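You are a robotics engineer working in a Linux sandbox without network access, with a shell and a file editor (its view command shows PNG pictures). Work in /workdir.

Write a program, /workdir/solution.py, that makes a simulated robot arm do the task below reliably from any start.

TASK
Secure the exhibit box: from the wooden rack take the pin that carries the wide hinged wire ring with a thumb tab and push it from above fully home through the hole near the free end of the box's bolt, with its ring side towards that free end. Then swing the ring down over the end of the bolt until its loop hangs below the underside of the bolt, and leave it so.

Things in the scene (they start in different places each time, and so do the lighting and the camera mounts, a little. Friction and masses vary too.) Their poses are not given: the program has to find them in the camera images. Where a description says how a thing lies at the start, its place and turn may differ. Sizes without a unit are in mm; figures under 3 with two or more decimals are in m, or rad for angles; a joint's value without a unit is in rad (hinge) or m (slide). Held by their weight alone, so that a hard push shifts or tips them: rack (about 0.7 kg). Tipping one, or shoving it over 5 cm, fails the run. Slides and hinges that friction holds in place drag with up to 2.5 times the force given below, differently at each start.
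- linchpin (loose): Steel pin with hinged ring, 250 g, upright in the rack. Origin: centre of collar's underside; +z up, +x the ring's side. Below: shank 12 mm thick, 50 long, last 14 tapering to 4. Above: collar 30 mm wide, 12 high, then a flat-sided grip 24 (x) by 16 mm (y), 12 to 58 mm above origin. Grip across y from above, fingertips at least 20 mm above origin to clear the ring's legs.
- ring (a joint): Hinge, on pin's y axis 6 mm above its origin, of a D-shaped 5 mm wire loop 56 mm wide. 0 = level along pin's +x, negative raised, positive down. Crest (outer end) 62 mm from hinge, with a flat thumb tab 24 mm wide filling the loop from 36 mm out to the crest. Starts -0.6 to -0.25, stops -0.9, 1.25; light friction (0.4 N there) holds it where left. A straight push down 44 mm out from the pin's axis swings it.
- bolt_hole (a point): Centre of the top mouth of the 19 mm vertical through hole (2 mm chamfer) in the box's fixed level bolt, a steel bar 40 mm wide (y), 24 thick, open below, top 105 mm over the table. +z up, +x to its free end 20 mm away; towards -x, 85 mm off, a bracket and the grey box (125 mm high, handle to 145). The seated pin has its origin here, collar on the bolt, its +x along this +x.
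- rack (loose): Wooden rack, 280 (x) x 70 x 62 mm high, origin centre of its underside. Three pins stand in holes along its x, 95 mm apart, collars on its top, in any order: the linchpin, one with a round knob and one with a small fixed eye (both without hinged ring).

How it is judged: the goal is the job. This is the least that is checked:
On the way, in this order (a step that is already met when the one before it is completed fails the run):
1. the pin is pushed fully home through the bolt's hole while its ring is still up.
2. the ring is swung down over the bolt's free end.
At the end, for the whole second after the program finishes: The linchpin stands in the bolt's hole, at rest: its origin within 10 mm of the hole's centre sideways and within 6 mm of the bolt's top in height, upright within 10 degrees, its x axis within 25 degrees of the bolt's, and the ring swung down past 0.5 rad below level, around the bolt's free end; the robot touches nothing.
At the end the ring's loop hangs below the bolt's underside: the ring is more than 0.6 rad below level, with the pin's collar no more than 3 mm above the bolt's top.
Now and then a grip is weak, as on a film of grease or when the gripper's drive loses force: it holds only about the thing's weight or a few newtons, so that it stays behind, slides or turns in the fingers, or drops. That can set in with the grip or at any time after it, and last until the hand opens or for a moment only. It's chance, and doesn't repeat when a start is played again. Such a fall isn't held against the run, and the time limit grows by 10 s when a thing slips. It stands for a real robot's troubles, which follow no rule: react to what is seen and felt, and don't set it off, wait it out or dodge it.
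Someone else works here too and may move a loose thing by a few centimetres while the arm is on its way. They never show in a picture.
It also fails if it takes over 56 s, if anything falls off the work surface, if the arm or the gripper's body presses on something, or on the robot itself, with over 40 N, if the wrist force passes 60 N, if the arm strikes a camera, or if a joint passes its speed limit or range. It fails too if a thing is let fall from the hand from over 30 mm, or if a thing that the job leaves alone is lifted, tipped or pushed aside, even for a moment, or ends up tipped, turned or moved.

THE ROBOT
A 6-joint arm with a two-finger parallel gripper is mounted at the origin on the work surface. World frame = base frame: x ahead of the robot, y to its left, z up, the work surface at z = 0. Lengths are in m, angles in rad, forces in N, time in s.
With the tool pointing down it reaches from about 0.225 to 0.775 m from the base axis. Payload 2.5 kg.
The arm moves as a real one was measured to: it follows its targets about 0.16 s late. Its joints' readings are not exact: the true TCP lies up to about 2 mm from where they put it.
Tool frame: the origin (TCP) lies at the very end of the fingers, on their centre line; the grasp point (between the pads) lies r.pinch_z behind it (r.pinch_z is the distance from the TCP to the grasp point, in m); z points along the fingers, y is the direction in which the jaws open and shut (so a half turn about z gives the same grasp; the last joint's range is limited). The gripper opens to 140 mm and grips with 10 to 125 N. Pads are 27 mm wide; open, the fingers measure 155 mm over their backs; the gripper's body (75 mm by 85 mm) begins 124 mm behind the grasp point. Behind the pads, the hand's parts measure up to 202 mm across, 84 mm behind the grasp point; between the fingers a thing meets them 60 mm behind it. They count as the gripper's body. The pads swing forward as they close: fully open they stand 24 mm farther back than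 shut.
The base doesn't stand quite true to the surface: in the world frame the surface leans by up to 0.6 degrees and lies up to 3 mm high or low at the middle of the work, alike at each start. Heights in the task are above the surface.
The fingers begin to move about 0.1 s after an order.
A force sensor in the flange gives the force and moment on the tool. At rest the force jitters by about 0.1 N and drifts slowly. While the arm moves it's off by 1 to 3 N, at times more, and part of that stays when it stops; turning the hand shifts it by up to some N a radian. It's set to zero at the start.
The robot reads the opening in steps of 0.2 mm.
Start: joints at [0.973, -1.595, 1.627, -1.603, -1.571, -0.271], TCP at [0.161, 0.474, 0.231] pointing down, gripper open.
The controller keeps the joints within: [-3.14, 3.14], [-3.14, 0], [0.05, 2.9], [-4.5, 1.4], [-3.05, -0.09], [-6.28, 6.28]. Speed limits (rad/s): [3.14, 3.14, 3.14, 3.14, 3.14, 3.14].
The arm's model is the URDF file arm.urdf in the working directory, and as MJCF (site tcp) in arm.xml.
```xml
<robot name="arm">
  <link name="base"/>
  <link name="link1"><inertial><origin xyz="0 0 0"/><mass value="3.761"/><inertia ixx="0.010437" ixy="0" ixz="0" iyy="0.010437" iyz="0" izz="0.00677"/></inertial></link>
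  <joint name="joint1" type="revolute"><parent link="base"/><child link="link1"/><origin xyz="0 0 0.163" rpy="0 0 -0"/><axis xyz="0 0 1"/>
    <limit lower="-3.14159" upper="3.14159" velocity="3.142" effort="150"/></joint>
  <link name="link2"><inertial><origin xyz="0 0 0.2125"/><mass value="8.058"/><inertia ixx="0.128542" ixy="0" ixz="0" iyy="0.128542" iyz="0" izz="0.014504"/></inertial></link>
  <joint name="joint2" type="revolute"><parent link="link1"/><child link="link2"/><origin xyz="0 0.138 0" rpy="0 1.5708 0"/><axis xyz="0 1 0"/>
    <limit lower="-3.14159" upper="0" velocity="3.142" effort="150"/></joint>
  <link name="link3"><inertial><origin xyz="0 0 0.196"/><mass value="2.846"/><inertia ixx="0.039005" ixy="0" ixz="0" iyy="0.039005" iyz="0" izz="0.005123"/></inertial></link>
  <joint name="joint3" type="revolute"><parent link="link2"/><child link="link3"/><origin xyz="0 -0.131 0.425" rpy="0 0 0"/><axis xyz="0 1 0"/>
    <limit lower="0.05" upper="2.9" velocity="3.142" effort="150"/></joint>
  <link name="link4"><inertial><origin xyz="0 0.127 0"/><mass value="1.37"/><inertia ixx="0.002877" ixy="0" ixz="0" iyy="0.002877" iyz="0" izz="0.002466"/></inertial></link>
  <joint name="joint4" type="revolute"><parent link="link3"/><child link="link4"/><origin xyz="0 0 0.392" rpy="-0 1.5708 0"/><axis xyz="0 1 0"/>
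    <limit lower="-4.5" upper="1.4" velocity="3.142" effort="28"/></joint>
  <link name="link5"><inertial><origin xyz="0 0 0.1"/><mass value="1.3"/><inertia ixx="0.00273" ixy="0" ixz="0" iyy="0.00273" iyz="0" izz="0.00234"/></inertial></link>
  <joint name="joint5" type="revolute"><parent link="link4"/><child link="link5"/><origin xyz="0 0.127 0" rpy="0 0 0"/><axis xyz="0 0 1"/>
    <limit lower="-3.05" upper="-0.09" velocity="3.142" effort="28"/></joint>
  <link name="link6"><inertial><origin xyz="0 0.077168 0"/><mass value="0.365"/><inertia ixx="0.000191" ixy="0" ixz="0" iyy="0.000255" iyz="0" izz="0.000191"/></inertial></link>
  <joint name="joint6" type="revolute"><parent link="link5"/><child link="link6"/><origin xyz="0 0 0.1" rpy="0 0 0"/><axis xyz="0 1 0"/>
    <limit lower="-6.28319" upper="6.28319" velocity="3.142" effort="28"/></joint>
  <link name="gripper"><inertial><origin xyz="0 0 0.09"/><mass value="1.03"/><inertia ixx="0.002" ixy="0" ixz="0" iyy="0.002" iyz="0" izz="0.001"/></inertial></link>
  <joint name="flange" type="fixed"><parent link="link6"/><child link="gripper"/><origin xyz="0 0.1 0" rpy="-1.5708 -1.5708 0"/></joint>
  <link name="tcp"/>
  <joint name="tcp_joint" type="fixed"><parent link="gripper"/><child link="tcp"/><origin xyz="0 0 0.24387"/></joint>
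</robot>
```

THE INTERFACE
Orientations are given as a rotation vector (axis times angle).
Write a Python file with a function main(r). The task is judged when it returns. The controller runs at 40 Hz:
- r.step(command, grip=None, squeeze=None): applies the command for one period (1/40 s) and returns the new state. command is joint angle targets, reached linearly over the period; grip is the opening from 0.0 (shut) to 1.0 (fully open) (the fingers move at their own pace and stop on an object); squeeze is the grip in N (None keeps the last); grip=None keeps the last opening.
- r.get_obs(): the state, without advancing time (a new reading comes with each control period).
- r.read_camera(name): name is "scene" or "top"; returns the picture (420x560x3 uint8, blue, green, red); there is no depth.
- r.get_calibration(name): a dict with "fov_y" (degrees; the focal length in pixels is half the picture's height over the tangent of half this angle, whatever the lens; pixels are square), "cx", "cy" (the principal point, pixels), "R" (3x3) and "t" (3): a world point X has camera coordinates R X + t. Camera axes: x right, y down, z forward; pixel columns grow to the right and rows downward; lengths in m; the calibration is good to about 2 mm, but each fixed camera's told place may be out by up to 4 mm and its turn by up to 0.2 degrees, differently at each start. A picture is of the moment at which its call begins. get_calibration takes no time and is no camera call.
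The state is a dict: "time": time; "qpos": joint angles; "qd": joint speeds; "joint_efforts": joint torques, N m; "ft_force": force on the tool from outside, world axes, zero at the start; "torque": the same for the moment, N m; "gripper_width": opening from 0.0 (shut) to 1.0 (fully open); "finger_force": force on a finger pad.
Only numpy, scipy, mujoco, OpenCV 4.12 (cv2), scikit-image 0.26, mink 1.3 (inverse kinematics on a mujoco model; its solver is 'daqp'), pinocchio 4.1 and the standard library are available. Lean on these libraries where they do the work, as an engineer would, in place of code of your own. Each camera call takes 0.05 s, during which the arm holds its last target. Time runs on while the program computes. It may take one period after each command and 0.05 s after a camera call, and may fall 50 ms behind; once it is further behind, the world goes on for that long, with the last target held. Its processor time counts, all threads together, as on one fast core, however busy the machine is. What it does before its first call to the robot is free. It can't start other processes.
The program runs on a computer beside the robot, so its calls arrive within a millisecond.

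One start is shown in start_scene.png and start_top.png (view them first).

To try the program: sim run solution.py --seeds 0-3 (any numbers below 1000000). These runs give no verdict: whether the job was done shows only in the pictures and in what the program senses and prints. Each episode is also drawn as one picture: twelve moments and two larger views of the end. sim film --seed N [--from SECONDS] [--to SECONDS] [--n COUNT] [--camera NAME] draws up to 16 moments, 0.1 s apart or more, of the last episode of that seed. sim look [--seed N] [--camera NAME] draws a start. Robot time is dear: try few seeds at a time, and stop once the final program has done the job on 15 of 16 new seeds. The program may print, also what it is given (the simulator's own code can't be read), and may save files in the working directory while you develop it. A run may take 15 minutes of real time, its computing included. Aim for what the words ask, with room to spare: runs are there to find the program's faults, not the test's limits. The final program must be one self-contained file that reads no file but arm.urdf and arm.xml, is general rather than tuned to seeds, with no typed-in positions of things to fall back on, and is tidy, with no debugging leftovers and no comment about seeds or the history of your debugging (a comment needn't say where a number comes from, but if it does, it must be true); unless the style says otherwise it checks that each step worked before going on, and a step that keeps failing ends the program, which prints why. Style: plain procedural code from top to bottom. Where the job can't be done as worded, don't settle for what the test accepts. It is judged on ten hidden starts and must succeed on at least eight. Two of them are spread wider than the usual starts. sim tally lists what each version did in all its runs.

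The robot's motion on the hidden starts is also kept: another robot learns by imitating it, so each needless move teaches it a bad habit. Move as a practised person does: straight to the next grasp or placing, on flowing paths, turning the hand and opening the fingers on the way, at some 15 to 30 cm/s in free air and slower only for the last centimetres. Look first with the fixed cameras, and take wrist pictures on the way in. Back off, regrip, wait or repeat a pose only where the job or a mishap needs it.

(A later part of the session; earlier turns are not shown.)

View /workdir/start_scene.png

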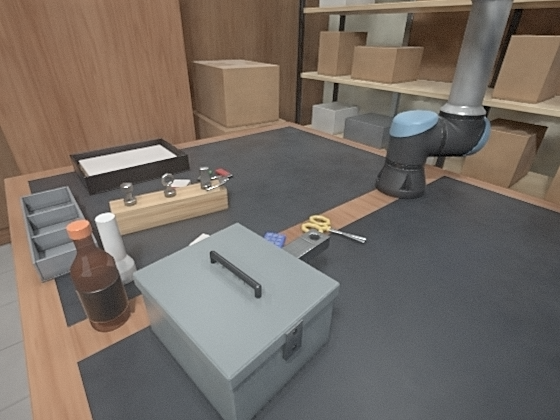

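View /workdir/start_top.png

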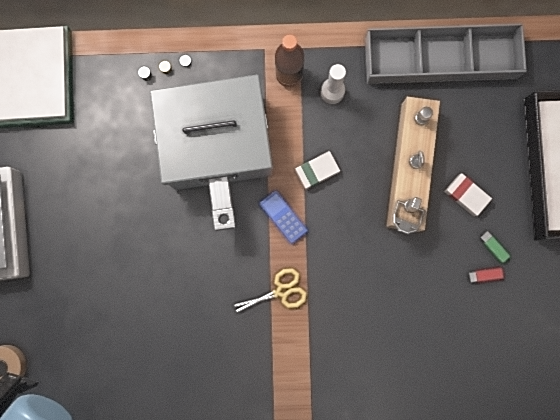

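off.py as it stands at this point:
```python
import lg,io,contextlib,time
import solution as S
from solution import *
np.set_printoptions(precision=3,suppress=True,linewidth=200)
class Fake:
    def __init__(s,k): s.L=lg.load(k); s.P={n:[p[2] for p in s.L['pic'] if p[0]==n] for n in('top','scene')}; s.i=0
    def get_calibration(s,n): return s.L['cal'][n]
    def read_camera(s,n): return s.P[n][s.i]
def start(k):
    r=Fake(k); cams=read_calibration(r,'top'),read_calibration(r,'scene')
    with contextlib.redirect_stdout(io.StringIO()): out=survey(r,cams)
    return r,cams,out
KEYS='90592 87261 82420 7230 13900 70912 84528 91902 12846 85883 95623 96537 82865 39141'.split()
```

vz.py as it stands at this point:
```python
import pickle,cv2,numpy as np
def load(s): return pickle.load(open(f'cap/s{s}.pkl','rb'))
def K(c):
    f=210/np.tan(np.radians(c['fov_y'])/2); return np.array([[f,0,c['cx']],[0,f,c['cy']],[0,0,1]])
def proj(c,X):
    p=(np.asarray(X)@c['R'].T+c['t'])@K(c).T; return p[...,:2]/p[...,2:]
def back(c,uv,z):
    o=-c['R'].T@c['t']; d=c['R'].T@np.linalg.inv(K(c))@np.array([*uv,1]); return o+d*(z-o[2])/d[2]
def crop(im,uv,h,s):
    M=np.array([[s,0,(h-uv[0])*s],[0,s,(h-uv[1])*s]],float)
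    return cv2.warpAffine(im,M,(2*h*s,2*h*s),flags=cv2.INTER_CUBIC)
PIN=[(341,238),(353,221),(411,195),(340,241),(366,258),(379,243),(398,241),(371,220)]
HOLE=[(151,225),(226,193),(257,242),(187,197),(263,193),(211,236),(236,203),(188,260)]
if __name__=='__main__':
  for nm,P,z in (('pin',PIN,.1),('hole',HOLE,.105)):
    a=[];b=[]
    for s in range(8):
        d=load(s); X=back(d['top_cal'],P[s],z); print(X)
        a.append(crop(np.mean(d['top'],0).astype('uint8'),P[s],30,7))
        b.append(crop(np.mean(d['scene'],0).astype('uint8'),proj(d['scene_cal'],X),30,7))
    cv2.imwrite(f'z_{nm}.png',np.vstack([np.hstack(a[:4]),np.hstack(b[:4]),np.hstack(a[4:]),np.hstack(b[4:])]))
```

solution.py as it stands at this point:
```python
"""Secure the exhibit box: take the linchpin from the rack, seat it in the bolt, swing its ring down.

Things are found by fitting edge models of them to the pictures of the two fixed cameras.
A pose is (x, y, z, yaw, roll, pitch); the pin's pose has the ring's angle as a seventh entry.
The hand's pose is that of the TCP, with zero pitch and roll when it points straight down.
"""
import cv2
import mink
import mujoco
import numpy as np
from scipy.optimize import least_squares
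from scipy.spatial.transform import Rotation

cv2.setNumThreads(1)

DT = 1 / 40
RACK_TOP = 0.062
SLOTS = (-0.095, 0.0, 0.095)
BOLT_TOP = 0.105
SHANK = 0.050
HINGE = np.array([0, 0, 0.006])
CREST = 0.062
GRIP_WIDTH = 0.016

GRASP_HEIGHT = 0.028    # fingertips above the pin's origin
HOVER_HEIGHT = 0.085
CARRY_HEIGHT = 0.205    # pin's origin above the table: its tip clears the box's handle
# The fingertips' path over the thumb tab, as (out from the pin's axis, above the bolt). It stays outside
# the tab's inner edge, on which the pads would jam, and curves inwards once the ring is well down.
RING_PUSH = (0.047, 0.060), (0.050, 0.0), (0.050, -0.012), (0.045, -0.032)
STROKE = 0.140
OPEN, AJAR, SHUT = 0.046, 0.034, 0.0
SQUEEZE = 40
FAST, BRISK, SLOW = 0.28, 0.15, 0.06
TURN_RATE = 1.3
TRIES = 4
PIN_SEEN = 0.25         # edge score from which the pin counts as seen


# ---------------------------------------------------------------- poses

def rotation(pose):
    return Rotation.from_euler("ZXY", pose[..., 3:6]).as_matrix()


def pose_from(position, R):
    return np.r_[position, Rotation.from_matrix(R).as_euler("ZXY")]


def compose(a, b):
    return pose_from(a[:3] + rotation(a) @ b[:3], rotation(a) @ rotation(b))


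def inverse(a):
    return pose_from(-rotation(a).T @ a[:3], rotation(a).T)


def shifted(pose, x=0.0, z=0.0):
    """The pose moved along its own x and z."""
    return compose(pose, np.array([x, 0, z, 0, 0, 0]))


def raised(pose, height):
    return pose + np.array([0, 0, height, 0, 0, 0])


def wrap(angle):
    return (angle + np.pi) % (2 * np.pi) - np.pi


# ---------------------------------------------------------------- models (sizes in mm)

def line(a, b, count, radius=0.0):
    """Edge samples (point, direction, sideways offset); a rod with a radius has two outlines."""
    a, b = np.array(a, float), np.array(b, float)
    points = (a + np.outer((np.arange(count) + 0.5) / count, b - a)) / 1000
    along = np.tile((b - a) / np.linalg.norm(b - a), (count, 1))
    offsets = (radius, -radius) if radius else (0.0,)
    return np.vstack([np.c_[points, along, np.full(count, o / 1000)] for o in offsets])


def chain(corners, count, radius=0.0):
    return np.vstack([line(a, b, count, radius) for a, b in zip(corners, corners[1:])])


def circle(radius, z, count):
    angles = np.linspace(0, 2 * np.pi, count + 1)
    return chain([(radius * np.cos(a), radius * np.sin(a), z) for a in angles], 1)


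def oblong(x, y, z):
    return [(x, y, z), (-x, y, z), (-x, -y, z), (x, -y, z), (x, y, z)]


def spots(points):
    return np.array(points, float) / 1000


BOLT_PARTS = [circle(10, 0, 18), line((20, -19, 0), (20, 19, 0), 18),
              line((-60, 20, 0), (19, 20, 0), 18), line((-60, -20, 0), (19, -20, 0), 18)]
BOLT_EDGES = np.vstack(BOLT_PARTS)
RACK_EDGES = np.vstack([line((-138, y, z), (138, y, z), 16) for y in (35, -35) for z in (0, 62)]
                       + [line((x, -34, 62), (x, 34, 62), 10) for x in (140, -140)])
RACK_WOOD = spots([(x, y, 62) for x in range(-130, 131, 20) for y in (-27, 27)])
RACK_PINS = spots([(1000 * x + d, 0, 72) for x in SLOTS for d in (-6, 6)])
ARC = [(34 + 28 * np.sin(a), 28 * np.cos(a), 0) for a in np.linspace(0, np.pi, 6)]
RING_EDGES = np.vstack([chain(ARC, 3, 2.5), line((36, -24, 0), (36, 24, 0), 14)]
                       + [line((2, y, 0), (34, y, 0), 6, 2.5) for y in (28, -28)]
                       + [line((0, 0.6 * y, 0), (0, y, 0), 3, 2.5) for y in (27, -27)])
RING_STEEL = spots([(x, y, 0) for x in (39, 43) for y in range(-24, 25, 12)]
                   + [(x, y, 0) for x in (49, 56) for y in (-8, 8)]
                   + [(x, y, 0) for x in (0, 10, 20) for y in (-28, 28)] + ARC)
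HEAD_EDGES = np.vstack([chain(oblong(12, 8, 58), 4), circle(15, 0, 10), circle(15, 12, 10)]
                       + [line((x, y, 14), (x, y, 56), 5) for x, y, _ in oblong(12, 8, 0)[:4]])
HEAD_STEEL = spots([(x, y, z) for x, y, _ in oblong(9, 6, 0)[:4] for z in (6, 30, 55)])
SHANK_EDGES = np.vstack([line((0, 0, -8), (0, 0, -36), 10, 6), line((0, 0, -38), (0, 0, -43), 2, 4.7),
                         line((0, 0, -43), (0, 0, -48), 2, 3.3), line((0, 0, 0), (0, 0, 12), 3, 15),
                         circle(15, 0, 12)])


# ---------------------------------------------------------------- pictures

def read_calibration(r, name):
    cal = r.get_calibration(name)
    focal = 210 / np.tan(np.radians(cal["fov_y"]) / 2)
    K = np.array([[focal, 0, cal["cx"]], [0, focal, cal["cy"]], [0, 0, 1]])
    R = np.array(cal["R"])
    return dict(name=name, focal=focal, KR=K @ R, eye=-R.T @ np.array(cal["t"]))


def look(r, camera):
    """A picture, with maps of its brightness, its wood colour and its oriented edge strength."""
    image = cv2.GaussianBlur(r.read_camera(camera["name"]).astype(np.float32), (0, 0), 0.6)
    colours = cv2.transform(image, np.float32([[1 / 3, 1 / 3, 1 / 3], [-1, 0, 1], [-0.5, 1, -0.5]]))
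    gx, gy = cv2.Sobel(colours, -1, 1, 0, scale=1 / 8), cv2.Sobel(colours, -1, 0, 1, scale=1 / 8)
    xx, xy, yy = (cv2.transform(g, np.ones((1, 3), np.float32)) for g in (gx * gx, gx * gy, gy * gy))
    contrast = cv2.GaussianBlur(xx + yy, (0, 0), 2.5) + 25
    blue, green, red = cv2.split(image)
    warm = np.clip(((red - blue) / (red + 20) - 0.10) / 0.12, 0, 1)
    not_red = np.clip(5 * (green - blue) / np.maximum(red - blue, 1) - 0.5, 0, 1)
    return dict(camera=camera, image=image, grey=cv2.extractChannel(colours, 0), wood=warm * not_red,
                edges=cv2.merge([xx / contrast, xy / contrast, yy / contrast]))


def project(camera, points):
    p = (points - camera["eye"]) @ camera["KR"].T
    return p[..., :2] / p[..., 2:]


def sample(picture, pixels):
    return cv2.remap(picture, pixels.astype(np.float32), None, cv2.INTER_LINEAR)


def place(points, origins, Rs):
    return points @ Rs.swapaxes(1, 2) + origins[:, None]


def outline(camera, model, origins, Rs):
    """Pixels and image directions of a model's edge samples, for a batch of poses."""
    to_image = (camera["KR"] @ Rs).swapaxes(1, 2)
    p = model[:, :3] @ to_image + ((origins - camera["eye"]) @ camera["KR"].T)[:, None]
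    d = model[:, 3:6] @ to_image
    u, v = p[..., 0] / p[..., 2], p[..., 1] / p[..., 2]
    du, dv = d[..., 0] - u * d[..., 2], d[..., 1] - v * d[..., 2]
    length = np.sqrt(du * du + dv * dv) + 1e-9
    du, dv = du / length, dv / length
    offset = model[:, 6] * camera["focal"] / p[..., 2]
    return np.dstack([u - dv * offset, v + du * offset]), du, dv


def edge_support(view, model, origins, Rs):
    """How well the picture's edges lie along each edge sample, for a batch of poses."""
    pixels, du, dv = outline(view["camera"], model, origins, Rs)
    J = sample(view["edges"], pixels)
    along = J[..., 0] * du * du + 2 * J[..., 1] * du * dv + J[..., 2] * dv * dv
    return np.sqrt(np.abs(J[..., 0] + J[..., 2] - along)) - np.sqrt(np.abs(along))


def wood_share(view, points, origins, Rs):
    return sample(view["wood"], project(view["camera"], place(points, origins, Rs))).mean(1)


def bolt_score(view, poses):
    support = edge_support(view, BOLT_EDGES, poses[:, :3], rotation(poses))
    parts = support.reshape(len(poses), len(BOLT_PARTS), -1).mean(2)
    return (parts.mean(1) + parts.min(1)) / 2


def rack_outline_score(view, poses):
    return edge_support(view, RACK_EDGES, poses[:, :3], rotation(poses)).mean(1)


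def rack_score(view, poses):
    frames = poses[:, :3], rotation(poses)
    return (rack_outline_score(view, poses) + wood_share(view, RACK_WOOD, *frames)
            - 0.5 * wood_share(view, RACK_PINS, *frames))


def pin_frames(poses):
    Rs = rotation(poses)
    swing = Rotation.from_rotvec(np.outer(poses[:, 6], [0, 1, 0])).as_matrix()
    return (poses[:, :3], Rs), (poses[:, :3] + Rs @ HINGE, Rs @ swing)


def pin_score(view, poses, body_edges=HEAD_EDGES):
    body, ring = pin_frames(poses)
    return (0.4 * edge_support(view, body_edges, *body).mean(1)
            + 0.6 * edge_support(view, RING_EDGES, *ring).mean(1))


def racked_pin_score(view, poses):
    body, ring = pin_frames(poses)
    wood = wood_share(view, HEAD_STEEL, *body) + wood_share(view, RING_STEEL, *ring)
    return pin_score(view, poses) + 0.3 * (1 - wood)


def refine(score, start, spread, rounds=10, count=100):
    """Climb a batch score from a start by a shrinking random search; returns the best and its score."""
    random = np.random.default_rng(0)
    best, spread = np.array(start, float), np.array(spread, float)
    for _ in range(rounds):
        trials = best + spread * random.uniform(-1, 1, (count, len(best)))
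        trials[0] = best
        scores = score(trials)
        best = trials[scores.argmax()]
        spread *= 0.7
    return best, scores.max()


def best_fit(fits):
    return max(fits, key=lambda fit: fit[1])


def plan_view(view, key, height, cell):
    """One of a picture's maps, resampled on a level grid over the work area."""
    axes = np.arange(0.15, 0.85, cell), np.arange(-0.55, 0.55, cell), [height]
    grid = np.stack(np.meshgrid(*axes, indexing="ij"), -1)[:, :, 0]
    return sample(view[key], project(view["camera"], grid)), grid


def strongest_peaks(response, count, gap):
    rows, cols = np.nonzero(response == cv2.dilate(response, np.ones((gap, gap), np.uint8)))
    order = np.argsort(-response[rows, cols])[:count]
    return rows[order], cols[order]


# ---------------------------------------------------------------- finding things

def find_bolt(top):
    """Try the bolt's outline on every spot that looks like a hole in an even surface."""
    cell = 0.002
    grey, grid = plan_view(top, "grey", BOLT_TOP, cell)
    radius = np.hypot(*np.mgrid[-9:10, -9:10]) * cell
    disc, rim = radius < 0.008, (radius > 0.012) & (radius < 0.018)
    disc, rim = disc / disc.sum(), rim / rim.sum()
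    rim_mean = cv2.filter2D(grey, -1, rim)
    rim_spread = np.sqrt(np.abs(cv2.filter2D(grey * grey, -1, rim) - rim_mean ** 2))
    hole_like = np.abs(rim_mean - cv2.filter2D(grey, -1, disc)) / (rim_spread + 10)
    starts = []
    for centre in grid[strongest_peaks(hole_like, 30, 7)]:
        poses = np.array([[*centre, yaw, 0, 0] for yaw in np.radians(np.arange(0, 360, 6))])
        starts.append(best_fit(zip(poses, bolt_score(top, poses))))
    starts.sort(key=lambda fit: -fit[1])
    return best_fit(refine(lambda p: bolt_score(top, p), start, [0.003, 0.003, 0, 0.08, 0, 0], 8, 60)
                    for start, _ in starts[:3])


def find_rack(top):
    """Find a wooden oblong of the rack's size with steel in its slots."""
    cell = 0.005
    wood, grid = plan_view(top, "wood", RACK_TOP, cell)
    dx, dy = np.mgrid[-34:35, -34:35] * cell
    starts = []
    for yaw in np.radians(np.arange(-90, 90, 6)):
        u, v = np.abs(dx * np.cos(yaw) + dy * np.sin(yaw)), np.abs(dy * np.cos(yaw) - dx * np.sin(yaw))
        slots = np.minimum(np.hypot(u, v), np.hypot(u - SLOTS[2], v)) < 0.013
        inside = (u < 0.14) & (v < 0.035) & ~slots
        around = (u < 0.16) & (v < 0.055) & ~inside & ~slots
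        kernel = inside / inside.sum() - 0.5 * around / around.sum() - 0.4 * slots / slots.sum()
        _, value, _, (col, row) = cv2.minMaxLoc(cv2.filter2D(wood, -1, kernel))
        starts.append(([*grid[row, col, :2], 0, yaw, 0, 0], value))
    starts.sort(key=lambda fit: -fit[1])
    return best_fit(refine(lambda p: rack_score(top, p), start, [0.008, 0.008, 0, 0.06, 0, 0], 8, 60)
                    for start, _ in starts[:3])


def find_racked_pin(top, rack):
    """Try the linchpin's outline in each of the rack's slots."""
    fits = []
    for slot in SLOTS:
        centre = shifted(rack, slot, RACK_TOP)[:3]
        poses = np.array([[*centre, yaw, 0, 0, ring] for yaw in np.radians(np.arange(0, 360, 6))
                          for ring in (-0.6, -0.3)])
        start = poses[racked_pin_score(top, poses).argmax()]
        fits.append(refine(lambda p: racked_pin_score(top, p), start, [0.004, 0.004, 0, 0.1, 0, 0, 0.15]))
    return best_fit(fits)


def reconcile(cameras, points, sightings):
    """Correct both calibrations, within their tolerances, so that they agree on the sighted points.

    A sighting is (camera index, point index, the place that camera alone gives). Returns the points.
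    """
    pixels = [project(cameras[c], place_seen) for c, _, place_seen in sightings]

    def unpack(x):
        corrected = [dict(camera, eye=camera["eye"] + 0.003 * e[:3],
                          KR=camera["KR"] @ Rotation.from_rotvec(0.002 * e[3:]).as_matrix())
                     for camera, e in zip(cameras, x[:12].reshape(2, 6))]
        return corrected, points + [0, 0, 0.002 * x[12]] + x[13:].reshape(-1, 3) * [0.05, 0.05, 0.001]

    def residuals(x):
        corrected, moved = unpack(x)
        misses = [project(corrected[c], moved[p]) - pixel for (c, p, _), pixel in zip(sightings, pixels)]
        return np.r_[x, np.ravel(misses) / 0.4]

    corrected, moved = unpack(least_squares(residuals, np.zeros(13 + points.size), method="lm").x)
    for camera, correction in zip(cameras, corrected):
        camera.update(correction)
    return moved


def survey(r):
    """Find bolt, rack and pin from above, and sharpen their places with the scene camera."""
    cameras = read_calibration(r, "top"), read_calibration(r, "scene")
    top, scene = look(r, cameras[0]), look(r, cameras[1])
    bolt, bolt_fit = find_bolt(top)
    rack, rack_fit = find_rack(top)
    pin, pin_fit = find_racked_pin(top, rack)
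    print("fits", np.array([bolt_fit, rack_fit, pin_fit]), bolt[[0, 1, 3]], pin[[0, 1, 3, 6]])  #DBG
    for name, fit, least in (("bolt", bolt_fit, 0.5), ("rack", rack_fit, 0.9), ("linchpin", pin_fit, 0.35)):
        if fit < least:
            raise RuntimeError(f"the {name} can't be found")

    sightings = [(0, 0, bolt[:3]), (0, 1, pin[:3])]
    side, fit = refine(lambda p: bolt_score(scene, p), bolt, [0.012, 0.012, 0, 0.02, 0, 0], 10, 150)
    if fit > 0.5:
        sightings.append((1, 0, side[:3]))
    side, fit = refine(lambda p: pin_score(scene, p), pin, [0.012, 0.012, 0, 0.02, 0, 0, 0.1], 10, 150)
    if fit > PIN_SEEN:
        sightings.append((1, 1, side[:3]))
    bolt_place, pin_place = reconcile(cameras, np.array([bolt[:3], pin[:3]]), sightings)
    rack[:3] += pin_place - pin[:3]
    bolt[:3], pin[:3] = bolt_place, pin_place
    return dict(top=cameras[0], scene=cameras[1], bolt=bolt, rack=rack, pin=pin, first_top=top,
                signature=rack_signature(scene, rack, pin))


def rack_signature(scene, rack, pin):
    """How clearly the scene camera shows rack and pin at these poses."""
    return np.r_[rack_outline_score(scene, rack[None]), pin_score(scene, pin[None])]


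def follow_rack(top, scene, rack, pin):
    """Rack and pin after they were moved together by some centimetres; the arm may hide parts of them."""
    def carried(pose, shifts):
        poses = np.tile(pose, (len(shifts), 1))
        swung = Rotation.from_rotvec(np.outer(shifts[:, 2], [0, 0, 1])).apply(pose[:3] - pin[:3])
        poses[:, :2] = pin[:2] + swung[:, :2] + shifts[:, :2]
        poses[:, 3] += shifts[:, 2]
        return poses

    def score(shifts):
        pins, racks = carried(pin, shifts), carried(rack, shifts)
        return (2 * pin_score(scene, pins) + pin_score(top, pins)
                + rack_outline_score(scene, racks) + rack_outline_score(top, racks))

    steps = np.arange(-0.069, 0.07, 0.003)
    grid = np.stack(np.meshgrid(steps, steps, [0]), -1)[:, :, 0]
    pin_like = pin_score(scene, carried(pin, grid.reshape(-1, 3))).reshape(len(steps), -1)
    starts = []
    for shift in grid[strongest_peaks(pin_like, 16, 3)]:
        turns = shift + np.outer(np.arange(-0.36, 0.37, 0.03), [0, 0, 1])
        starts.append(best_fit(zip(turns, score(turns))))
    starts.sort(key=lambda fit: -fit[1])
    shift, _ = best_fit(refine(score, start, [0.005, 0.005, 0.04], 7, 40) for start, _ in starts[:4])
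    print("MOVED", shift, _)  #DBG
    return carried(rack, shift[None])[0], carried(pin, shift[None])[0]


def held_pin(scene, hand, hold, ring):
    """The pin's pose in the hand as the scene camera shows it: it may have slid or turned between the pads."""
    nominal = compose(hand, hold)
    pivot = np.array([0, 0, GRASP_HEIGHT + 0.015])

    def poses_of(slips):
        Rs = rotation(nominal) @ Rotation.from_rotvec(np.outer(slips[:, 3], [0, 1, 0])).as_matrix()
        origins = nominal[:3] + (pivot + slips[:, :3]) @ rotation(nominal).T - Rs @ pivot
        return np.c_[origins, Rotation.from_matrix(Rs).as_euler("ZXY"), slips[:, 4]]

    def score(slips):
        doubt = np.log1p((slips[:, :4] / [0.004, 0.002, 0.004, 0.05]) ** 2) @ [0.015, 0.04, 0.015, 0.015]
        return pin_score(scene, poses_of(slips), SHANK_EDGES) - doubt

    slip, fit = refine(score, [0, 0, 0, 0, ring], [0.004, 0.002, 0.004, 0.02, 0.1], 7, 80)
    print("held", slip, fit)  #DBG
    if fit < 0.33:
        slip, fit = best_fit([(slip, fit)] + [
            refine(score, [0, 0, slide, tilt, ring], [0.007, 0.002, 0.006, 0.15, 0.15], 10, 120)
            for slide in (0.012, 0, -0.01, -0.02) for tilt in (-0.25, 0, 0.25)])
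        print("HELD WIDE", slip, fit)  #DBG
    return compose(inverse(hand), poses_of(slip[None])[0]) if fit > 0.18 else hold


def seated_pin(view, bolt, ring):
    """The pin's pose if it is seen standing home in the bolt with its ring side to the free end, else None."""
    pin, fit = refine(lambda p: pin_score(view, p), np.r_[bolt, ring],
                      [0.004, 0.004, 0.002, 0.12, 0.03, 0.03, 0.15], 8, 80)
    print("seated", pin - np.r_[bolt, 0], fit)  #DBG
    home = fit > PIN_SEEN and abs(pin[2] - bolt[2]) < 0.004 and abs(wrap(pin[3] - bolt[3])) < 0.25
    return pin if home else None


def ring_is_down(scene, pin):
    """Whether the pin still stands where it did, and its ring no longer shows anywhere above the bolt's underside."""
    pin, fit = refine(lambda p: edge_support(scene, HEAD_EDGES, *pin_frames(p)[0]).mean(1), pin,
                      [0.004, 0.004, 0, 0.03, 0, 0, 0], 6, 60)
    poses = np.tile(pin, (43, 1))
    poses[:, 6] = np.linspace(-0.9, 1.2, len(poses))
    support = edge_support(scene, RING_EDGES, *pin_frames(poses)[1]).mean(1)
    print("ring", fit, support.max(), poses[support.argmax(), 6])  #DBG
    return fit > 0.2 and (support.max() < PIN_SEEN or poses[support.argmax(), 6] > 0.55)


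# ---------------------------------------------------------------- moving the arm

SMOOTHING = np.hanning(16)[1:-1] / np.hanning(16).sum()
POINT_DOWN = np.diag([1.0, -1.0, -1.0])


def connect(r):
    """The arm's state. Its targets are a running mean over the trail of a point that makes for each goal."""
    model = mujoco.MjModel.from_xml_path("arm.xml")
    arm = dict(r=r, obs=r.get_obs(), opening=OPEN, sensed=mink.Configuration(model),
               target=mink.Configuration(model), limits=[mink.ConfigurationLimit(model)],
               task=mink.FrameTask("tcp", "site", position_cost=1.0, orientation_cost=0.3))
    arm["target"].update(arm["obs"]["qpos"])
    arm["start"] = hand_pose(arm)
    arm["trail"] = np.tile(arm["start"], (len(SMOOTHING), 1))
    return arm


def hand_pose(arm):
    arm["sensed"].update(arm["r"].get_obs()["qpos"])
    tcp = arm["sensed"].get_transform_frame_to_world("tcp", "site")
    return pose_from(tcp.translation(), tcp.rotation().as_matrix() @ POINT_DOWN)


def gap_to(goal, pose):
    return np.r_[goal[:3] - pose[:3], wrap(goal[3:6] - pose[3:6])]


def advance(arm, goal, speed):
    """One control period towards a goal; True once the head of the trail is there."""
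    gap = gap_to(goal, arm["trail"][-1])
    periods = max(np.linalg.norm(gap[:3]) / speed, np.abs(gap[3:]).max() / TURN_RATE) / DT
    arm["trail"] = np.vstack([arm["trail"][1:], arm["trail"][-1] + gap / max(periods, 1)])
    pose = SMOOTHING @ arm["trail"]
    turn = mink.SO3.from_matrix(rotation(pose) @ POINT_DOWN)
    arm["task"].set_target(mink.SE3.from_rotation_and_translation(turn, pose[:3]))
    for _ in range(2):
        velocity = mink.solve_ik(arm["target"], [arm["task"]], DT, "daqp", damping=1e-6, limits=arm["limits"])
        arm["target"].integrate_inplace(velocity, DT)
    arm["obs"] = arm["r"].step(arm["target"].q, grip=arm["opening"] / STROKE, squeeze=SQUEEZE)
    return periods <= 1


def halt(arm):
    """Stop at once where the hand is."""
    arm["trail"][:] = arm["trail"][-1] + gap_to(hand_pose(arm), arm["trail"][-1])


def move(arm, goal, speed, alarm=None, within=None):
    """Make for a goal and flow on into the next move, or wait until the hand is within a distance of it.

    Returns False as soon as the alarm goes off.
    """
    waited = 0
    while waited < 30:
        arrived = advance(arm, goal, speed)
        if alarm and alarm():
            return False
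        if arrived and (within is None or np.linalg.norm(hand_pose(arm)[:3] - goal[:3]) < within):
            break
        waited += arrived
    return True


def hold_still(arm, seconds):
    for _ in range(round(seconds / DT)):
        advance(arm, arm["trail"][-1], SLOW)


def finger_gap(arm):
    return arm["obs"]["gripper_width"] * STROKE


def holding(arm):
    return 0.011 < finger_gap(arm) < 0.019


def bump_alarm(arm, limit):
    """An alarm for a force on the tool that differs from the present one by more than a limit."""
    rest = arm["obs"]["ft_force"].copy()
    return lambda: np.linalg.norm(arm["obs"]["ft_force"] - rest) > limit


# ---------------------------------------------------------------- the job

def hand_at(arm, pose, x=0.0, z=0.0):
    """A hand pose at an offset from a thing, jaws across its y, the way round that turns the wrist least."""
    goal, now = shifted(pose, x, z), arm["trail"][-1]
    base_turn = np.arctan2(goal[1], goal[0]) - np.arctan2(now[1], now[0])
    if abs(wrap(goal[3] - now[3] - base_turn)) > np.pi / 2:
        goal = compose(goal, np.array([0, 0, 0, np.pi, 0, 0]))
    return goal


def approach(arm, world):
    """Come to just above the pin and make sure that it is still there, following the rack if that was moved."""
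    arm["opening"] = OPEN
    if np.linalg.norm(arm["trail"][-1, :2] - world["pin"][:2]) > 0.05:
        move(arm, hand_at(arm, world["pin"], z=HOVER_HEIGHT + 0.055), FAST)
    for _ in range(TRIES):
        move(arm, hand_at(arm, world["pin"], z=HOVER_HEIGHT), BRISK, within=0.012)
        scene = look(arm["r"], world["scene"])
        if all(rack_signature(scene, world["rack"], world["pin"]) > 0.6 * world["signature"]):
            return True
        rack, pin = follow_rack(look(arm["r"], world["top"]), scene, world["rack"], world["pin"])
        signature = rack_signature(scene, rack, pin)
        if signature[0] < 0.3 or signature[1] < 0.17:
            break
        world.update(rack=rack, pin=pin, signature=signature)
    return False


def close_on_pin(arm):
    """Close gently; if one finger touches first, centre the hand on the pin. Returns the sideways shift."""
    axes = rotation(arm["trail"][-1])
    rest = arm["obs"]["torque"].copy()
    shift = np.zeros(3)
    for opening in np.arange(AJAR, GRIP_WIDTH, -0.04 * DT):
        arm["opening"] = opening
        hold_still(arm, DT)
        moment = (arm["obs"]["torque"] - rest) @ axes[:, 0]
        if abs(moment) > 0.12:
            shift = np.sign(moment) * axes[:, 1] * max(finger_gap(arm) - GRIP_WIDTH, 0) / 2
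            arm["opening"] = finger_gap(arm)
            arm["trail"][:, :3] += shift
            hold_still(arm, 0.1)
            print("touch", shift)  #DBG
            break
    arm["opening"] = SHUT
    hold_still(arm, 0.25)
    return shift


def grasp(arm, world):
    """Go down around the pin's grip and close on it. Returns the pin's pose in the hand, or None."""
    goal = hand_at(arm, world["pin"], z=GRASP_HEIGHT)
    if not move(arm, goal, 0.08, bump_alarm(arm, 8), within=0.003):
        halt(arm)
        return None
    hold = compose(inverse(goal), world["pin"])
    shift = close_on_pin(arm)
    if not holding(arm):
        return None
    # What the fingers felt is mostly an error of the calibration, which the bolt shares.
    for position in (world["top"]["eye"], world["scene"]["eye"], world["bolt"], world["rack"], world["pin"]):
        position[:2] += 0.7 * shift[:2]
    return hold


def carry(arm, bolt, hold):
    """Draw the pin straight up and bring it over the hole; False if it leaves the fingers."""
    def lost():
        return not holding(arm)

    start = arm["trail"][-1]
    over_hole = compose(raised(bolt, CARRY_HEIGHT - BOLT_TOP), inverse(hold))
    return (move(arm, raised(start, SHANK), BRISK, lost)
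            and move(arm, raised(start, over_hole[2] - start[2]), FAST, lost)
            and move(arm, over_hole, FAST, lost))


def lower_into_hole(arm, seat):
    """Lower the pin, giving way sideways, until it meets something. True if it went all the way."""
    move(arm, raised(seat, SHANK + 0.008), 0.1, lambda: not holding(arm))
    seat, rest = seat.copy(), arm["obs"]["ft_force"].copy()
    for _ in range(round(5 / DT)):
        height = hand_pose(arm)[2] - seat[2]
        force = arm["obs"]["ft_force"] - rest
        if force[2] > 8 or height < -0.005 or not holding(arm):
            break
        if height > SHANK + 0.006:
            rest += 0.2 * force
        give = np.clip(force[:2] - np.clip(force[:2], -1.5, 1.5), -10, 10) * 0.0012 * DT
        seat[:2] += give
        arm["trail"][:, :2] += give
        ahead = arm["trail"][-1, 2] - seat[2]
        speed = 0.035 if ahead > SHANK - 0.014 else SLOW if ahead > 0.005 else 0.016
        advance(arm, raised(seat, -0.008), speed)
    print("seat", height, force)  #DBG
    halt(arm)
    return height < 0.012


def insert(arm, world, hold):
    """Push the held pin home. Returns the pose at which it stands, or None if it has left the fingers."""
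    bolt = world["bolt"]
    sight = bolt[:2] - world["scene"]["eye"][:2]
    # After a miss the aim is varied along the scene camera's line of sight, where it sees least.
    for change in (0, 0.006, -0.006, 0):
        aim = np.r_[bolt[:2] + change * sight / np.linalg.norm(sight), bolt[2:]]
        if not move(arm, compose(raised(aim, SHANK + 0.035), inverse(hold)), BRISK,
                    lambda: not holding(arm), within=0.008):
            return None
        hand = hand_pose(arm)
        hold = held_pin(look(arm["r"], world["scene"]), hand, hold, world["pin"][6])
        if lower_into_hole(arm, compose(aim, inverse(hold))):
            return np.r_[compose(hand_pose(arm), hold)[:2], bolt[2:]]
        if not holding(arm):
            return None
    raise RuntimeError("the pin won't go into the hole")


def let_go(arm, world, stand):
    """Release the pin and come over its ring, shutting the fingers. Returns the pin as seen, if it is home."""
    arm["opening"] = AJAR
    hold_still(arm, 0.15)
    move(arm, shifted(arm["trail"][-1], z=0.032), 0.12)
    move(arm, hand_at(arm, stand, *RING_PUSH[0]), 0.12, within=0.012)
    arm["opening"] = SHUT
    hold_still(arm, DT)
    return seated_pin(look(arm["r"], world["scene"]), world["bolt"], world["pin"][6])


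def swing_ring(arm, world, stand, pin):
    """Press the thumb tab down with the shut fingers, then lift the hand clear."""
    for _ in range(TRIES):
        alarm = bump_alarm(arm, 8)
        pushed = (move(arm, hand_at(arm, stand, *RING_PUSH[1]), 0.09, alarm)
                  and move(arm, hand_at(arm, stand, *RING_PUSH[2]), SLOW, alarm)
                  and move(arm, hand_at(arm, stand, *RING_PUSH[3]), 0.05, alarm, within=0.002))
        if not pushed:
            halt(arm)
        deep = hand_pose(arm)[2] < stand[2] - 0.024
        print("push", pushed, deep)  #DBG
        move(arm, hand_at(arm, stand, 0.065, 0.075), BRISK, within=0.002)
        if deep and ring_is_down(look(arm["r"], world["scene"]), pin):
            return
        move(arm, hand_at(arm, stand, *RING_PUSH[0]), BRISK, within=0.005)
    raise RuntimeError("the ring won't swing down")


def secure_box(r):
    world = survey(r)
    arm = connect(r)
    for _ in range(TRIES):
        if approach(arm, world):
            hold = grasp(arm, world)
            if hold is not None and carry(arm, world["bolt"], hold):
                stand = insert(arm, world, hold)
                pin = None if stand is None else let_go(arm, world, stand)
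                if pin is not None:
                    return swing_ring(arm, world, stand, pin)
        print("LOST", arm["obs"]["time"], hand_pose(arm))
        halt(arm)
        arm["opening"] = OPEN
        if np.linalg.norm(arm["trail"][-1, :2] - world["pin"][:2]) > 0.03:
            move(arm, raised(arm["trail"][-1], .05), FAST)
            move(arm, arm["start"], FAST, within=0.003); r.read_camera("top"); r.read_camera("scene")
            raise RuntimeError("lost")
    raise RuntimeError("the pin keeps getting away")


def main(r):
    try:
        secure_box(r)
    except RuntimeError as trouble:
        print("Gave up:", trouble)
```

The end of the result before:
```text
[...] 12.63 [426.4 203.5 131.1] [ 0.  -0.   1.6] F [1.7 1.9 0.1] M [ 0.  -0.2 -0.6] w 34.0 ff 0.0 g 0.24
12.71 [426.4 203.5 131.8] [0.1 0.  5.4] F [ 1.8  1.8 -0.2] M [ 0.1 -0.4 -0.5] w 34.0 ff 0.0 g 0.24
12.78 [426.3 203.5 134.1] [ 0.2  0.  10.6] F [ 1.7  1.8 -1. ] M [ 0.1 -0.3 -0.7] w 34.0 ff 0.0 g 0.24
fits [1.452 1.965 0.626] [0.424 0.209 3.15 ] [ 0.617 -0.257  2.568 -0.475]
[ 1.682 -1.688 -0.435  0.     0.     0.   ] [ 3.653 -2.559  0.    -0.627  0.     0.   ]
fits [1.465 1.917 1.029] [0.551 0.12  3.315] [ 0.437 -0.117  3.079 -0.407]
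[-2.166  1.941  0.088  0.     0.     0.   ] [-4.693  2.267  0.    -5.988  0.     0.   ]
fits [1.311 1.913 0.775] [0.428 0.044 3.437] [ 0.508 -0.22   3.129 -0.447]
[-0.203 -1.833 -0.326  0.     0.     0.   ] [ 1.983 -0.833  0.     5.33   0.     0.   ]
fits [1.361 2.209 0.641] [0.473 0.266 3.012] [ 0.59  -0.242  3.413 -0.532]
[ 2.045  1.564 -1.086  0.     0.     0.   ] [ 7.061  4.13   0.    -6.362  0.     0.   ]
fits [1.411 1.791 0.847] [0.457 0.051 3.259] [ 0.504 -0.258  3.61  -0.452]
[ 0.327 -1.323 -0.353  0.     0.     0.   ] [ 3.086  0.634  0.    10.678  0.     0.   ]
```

```bash
cd /workdir; cat > ed.py <<'E'
s=open('solution.py').read()
def rep(a,b):
    global s
    assert s.count(a)==1,a
    s=s.replace(a,b)
def between(a,b,new):
    global s
    i=s.index(a); j=s.index(b,i) if b else len(s)
    s=s[:i]+new+s[j:]
between('''    def score(slips):
        doubt''','# ---------------------------------------------------------------- moving','''    def score(slips, usual):
        return pin_score(scene, poses_of(slips), SHANK_EDGES) - 0.05 * ((slips[:, :4] / usual) ** 2).sum(1)

    slip, fit = refine(lambda s: score(s, [0.004, 0.004, 0.003, 0.06]), [0, 0, 0, 0, ring],
                       [0.004, 0.004, 0.004, 0.02, 0.1], 7, 90)
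    print("held", slip, fit)  #DBG
    if fit < 0.3:
        slip, fit = best_fit([(slip, fit)] + [
            refine(lambda s: score(s, [0.008, 0.003, 0.025, 0.4]), [0, 0, slide, tilt, ring],
                   [0.007, 0.002, 0.006, 0.15, 0.15], 10, 120)
            for slide in (0.012, 0, -0.01, -0.02) for tilt in (-0.25, 0, 0.25)])
        print("HELD WIDE", slip, fit)  #DBG
    return compose(inverse(hand), poses_of(slip[None])[0]) if fit > 0.18 else hold


def is_home(pin, bolt):
    """Whether a pin stands on its collar in the bolt's hole, ring side towards the free end."""
    return all(np.abs(gap_to(pin, bolt)) < [0.008, 0.008, 0.004, 0.25, 0.12, 0.12])


def ring_is_down(scene, pin):
    """Whether the pin still stands where it did and its ring no longer shows above or beside the bolt."""
    pin, fit = refine(lambda p: edge_support(scene, HEAD_EDGES, *pin_frames(p)[0]).mean(1), pin,
                      [0.004, 0.004, 0, 0.03, 0, 0, 0], 6, 60)
    poses = np.tile(pin, (43, 1))
    poses[:, 6] = np.linspace(-0.9, 1.2, len(poses))
    support = edge_support(scene, RING_EDGES, *pin_frames(poses)[1]).mean(1)
    print("ring", fit, support.max(), poses[support.argmax(), 6])  #DBG
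    return fit > 0.2 and (support.max() < PIN_SEEN or poses[support.argmax(), 6] > 0.42)


''')
rep('''def reconcile(''','''def find_pin_in_bolt(top, bolt):
    poses = np.array([[*bolt[:3], yaw, 0, 0, ring] for yaw in np.radians(np.arange(0, 360, 5))
                      for ring in (-0.8, -0.5, -0.2, 0.1)])
    return best_fit(refine(lambda p: pin_score(top, p), poses[i], [0.005, 0.005, 0, 0.1, 0.05, 0.05, 0.15])
                    for i in np.argsort(-pin_score(top, poses))[:6])


def find_lying_pin(top, first_top):
    """Try the pin's resting postures where the picture has the most edges that the first one had not."""
    now, before = (view["edges"][..., 0] + view["edges"][..., 2] for view in (top, first_top))
    fresh = cv2.GaussianBlur(np.clip(now - cv2.dilate(before, np.ones((3, 3))), 0, 2), (0, 0), 8)
    fresh, grid = plan_view(dict(top, fresh=fresh), "fresh", 0.02, 0.004)
    steps = np.arange(-0.024, 0.025, 0.006)
    fits = []
    for x, y, _ in grid[strongest_peaks(fresh, 2, 21)]:
        for height, pitch, ring in LYING:
            poses = np.array([[x + dx, y + dy, height, yaw, 0, pitch, ring] for dx in steps for dy in steps
                              for yaw in np.radians(np.arange(0, 360, 10))])
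            fits += [refine(lambda p: pin_score(top, p, BODY_EDGES), poses[i],
                            [0.004, 0.004, 0, 0.1, 0.08, 0.02, 0.06], 8, 60)
                     for i in np.argsort(-pin_score(top, poses, BODY_EDGES))[:3]]
    return best_fit(fits)


def reconcile(''')
rep('''                         circle(15, 0, 12)])
''','''                         circle(15, 0, 12)])
BODY_EDGES = np.vstack([HEAD_EDGES, SHANK_EDGES])
# How a fallen pin comes to rest, as (height of its origin in m, pitch, ring angle): with its ring side up,
# or on its ring, which its weight folds to either stop.
LYING = ([(0.014, -1.57, ring) for ring in (-0.88, -0.6, -0.3, 0, 0.3, 0.7, 1.2)]
         + [(0.018, 1.24, -0.9), (0.017, 1.66, 1.25)])
''')
rep('''first_top=top,
                signature''','''in_rack=True,
                first_top=top, signature''')
between('''def gap_to(''','def advance(','')
rep('''# ---------------------------------------------------------------- models''','''def gap_to(goal, pose):
    return np.r_[goal[:3] - pose[:3], wrap(goal[3:6] - pose[3:6])]


# ---------------------------------------------------------------- models''')
rep('RING_PUSH = (0.047, 0.060), (0.050, 0.0), (0.050, -0.012), (0.045, -0.032)','RING_PUSH = (0.050, 0.046, 0.12), (0.050, 0.0, 0.09), (0.050, -0.012, 0.06), (0.044, -0.032, 0.05)')
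rep("as (out from the pin's axis, above the bolt). It stays outside\n# the","as (out from the pin's axis, above the bolt, speed). It stays\n# outside the")
rep('def approach(','def approach_rack(')
between('def grasp(','def lower_into_hole','''def grasp(arm, goal):
    """Go down around the pin's grip and close on it. Returns the sideways shift this took, or None if it missed."""
    if not move(arm, goal, 0.08, bump_alarm(arm, 8), within=0.003):
        halt(arm)
        return None
    shift = close_on_pin(arm)
    return shift if holding(arm) else None


def take_from_rack(arm, world):
    """Returns the pin's pose in the hand, or None."""
    goal = hand_at(arm, world["pin"], z=GRASP_HEIGHT)
    hold = compose(inverse(goal), world["pin"])
    shift = grasp(arm, goal)
    if shift is None:
        return None
    # What the fingers felt is mostly an error of the calibration, which the bolt shares.
    for position in (world["top"]["eye"], world["scene"]["eye"], world["bolt"], world["rack"], world["pin"]):
        position[:2] += 0.7 * shift[:2]
    return hold


def has_room(world, hand):
    """Whether the wrist can reach a leaning hand pose, and the hand clears box, bolt and rack there."""
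    lengths = np.linspace(0.02, 0.34, 17)
    axis = hand[:3] + np.outer(lengths, rotation(hand)[:, 2])
    girth = np.interp(lengths, [0.06, 0.11], [0.025, 0.055])
    for thing, centre, half in ((world["bolt"], (-0.19, 0, -0.04), (0.105, 0.115, 0.065)),
                                (world["bolt"], (-0.033, 0, -0.012), (0.053, 0.02, 0.012)),
                                (world["rack"], (0, 0, 0.031), (0.14, 0.035, 0.031)),
                                (world["rack"], (0, 0, 0.09), (0.11, 0.015, 0.03))):
        outside = np.maximum(np.abs((axis - thing[:3]) @ rotation(thing) - centre) - half, 0)
        if any(np.linalg.norm(outside, axis=1) < girth):
            return False
    return 0.26 < np.linalg.norm(axis[-1, :2]) < 0.77


def take_fallen_pin(arm, world):
    """Grasp a pin that is not in the rack. A lying one is taken at a slant, which the hand keeps up to the hole."""
    pin = world["pin"]
    if pin[6] > 0.4:
        raise RuntimeError("the pin's ring has folded down in the fall")
    if abs(pin[5]) < 0.5:
        grips = [np.array([0, 0, GRASP_HEIGHT, 0, 0, 0])]
    elif pin[5] > 0:
        grips = [np.array([0.002, 0, 0.032, 0, 0, -slant]) for slant in (0.6, 0.8, 1.0, 1.2)]
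    else:
        grips = [np.array([0, 0, 0.036, 0, 0, min(slant, pin[6] + np.pi / 2)]) for slant in (0.85, 1.0, 1.15)]
    grips = [g for g in grips if has_room(world, compose(pin, g))
             and has_room(world, compose(world["bolt"], g))]
    print("grips", grips)  #DBG
    if not grips:
        raise RuntimeError("there is no room to grasp the fallen pin")
    goal = hand_at(arm, compose(pin, grips[0]))
    ready = shifted(goal, z=0.05)
    move(arm, np.r_[ready[:2], CARRY_HEIGHT + GRASP_HEIGHT, ready[3], 0, 0], FAST)
    move(arm, raised(ready, 0.08), BRISK, within=0.005)
    if not move(arm, ready, 0.09, bump_alarm(arm, 10)):
        halt(arm)
        return None
    return None if grasp(arm, goal) is None else compose(inverse(goal), pin)


def carry(arm, bolt, hold):
    """Draw the pin straight up and bring it over the hole; False if it leaves the fingers."""
    def lost():
        return not holding(arm)

    start = arm["trail"][-1]
    over_hole = compose(raised(bolt, CARRY_HEIGHT - BOLT_TOP), inverse(hold))
    return (move(arm, raised(start, SHANK), BRISK, lost)
            and move(arm, np.r_[start[:2], over_hole[2], start[3], 0, 0], FAST, lost)
            and move(arm, over_hole, FAST, lost))


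''')
between('def insert(',None,'''def insert(arm, world, hold):
    """Push the held pin home. Returns the pose at which it should now stand."""
    bolt = world["bolt"]
    sight = bolt[:2] - world["scene"]["eye"][:2]
    # After a miss the aim is varied along the scene camera's line of sight, where it sees least.
    for change in (0, 0.006, -0.006, 0):
        aim = np.r_[bolt[:2] + change * sight / np.linalg.norm(sight), bolt[2:]]
        ready = compose(raised(aim, SHANK + 0.035), inverse(hold))
        if move(arm, ready, BRISK, lambda: not holding(arm), within=0.008):
            hand = hand_pose(arm)
            hold = held_pin(look(arm["r"], world["scene"]), hand, hold, world["pin"][6])
            if lower_into_hole(arm, compose(aim, inverse(hold))):
                return np.r_[compose(hand_pose(arm), hold)[:2], bolt[2:]]
        if not holding(arm):
            return bolt  # it slipped over the hole and may have dropped in
    raise RuntimeError("the pin won't go into the hole")


def over_ring(arm, stand, ring):
    """The hand pose from which the push on the ring starts."""
    return hand_at(arm, stand, min(0.047, CREST * np.cos(ring) - 0.002), max(0.06, 0.02 - CREST * np.sin(ring)))


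def let_go(arm, world, stand):
    """Release the pin and come over its ring, shutting the fingers. Returns the pin as seen, if it is home."""
    ring = world["pin"][6]
    arm["opening"] = AJAR
    hold_still(arm, 0.15)
    clear = shifted(arm["trail"][-1], z=0.032)
    move(arm, clear, 0.12)
    if abs(clear[5]) > 0.3:
        move(arm, shifted(clear, z=0.04), BRISK)
        move(arm, raised(over_ring(arm, stand, ring), 0.03), BRISK)
    move(arm, over_ring(arm, stand, ring), 0.12, within=0.012)
    arm["opening"] = SHUT
    hold_still(arm, DT)
    scene = look(arm["r"], world["scene"])
    pin, fit = refine(lambda p: pin_score(scene, p), np.r_[world["bolt"], ring],
                      [0.003, 0.003, 0.0015, 0.08, 0.03, 0.03, 0.15], 8, 80)
    print("seated", pin - np.r_[world["bolt"], 0], fit)  #DBG
    return pin if fit > PIN_SEEN and is_home(pin, world["bolt"]) else None


def swing_ring(arm, world, stand, pin):
    """Press the thumb tab down with the shut fingers, then lift the hand clear."""
    for _ in range(TRIES):
        alarm = bump_alarm(arm, 8)
        if not (all(move(arm, hand_at(arm, stand, x, z), speed, alarm) for x, z, speed in RING_PUSH)
                and move(arm, arm["trail"][-1], SLOW, alarm, within=0.002)):
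            halt(arm)
        deep = hand_pose(arm)[2] < stand[2] - 0.024
        print("push", hand_pose(arm)[2] - stand[2])  #DBG
        move(arm, hand_at(arm, stand, 0.065, 0.075), BRISK, within=0.002)
        if deep and ring_is_down(look(arm["r"], world["scene"]), pin):
            return
        move(arm, over_ring(arm, stand, pin[6]), BRISK, within=0.005)
    raise RuntimeError("the ring won't swing down")


def search_again(arm, world):
    """Take the arm out of the top camera's sight and find the pin: in the rack, in the bolt or lying."""
    arm["opening"] = OPEN
    now = arm["trail"][-1]
    back = shifted(now, z=0.04)
    move(arm, back, BRISK)
    move(arm, np.r_[back[:2], arm["start"][2], back[3], 0, 0], FAST)
    move(arm, arm["start"], FAST, within=0.002)
    top, scene = look(arm["r"], world["top"]), look(arm["r"], world["scene"])
    rack, _ = find_rack(top)
    rack[2] = world["rack"][2]
    racked, _ = find_racked_pin(top, rack)
    pin, fit = best_fit([(racked, pin_score(top, racked[None])[0]), find_pin_in_bolt(top, world["bolt"]),
                         find_lying_pin(top, world["first_top"])])
    print("FOUND", pin, fit)  #DBG
    if fit < 0.35:
        raise RuntimeError("the pin has got away and can't be found")
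    world.update(rack=rack, pin=pin, in_rack=pin is racked, signature=rack_signature(scene, rack, pin))


def secure_box(r):
    world = survey(r)
    arm = connect(r)
    for _ in range(TRIES):
        hold, slot_in_sight = None, False
        if not world["in_rack"]:
            hold = take_fallen_pin(arm, world)
        elif approach_rack(arm, world):
            hold, slot_in_sight = take_from_rack(arm, world), True

        if hold is not None and carry(arm, world["bolt"], hold):
            stand = insert(arm, world, hold)
            pin = let_go(arm, world, stand)
            if pin is not None:
                swing_ring(arm, world, stand, pin)
                return

        print("The pin is neither in the hand nor home; looking for it again.")
        print("LOST", arm["obs"]["time"], hand_pose(arm))  #DBG
        if slot_in_sight and np.linalg.norm(hand_pose(arm)[:2] - world["pin"][:2]) < 0.01:
            halt(arm)
            continue
        search_again(arm, world)
        if is_home(world["pin"], world["bolt"]):
            arm["opening"] = SHUT
            ready = over_ring(arm, world["bolt"], world["pin"][6])
            move(arm, raised(ready, 0.04), FAST)
            move(arm, ready, BRISK, within=0.005)
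            swing_ring(arm, world, world["bolt"], world["pin"])
            return
    raise RuntimeError("the pin keeps getting away")


def main(r):
    try:
        secure_box(r)
        print("The box is secured.")
    except RuntimeError as trouble:
        print("Gave up:", trouble)
''')
open('solution.py','w').write(s)
E
python ed.py; mkdir -p looks; for s in $(seq 100 159); do sim look --seed $s --camera top >/dev/null; mv pics/look_$s.png looks/; done
cat > t4.py <<'E'
from off import *
import vz,glob
cal=vz.load(5)['top_cal']
class R:
    def get_calibration(s,n): return cal
    def read_camera(s,n): return s.im
r=R(); cam=read_calibration(r,'top'); ims=[]; 
for f in sorted(glob.glob('looks/*.png')):
    r.im=cv2.imread(f); top=look(r,cam); b,bf=find_bolt(top); rk,rf=find_rack(top)
    fits=[]; ob=S.best_fit
    S.best_fit=lambda F:(fits.extend(F),ob(F))[1]; p,pf=find_racked_pin(top,rk); S.best_fit=ob
    print(f[-7:-4],np.array([bf,rf]),np.sort([x[1] for x in fits])[::-1],b[[0,1,3]],p[[0,1,3,6]],'%.2f'%rk[3])
    for c,items in ((b,[(BOLT_EDGES,(b[None,:3],rotation(b[None])))]),(p,zip((HEAD_EDGES,RING_EDGES),pin_frames(p[None])))):
        uv=project(cam,shifted(c[:6],.02 if c is p else 0)[:3]); im=vz.crop(r.im,uv,25,3)
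        for m,fr in items:
            for q in outline(cam,m,*fr)[0][0]:
                x,y=((q-uv+25)*3).round().astype(int)
                if 0<=x<150 and 0<=y<150: im[y,x]=(0,0,255)
        ims.append(im)
cv2.imwrite('t.png',np.vstack([np.hstack(ims[i:i+12]) for i in range(0,len(ims),12)]))
E
python t4.py
```

View /workdir/t.png

```text
mv: cannot stat 'pics/look_100.png': No such file or directory
mv: cannot stat 'pics/look_101.png': No such file or directory
mv: cannot stat 'pics/look_102.png': No such file or directory
mv: cannot stat 'pics/look_103.png': No such file or directory
mv: cannot stat 'pics/look_104.png': No such file or directory
mv: cannot stat 'pics/look_105.png': No such file or directory
mv: cannot stat 'pics/look_106.png': No such file or directory
mv: cannot stat 'pics/look_107.png': No such file or directory
mv: cannot stat 'pics/look_108.png': No such file or directory
mv: cannot stat 'pics/look_109.png': No such file or directory
mv: cannot stat 'pics/look_110.png': No such file or directory
mv: cannot stat 'pics/look_111.png': No such file or directory
mv: cannot stat 'pics/look_112.png': No such file or directory
mv: cannot stat 'pics/look_113.png': No such file or directory
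mv: cannot stat 'pics/look_114.png': No such file or directory
mv: cannot stat 'pics/look_115.png': No such file or directory
mv: cannot stat 'pics/look_116.png': No such file or directory
mv: cannot stat 'pics/look_117.png': No such file or directory
mv: cannot stat 'pics/look_118.png': No such file or directory
mv: cannot stat 'pics/look_119.png': No such file or directory
mv: cannot stat 'pics/look_120.png': No such file or directory
mv: cannot stat 'pics/look_121.png': No such file or directory
mv: cannot stat 'pics/look_122.png': No such file or directory
mv: cannot stat 'pics/look_123.png': No such file or directory
mv: cannot stat 'pics/look_124.png': No such file or directory
mv: cannot stat 'pics/look_125.png': No such file or directory
mv: cannot stat 'pics/look_126.png': No such file or directory
mv: cannot stat 'pics/look_127.png': No such file or directory
mv: cannot stat 'pics/look_128.png': No such file or directory
mv: cannot stat 'pics/look_129.png': No such file or directory
mv: cannot stat 'pics/look_130.png': No such file or directory
mv: cannot stat 'pics/look_131.png': No such file or directory
mv: cannot stat 'pics/look_132.png': No such file or directory
mv: cannot stat 'pics/look_133.png': No such file or directory
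mv: cannot stat 'pics/look_134.png': No such file or directory
mv: cannot stat 'pics/look_135.png': No such file or directory
mv: cannot stat 'pics/look_136.png': No such file or directory
mv: cannot stat 'pics/look_137.png': No such file or directory
mv: cannot stat 'pics/look_138.png': No such file or directory
mv: cannot stat 'pics/look_139.png': No such file or directory
mv: cannot stat 'pics/look_140.png': No such file or directory
mv: cannot stat 'pics/look_141.png': No such file or directory
mv: cannot stat 'pics/look_142.png': No such file or directory
mv: cannot stat 'pics/look_143.png': No such file or directory
mv: cannot stat 'pics/look_144.png': No such file or directory
mv: cannot stat 'pics/look_145.png': No such file or directory
mv: cannot stat 'pics/look_146.png': No such file or directory
mv: cannot stat 'pics/look_147.png': No such file or directory
mv: cannot stat 'pics/look_148.png': No such file or directory
mv: cannot stat 'pics/look_149.png': No such file or directory
mv: cannot stat 'pics/look_150.png': No such file or directory
mv: cannot stat 'pics/look_151.png': No such file or directory
mv: cannot stat 'pics/look_152.png': No such file or directory
mv: cannot stat 'pics/look_153.png': No such file or directory
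mv: cannot stat 'pics/look_154.png': No such file or directory
mv: cannot stat 'pics/look_155.png': No such file or directory
mv: cannot stat 'pics/look_156.png': No such file or directory
mv: cannot stat 'pics/look_157.png': No such file or directory
mv: cannot stat 'pics/look_158.png': No such file or directory
mv: cannot stat 'pics/look_159.png': No such file or directory
Traceback (most recent call last):
  File "/workdir/t4.py", line 20, in <module>
    cv2.imwrite('t.png',np.vstack([np.hstack(ims[i:i+12]) for i in range(0,len(ims),12)]))
                        ~~~~~~~~~^^^^^^^^^^^^^^^^^^^^^^^^^^^^^^^^^^^^^^^^^^^^^^^^^^^^^^^^
ValueError: need at least one array to concatenate
```

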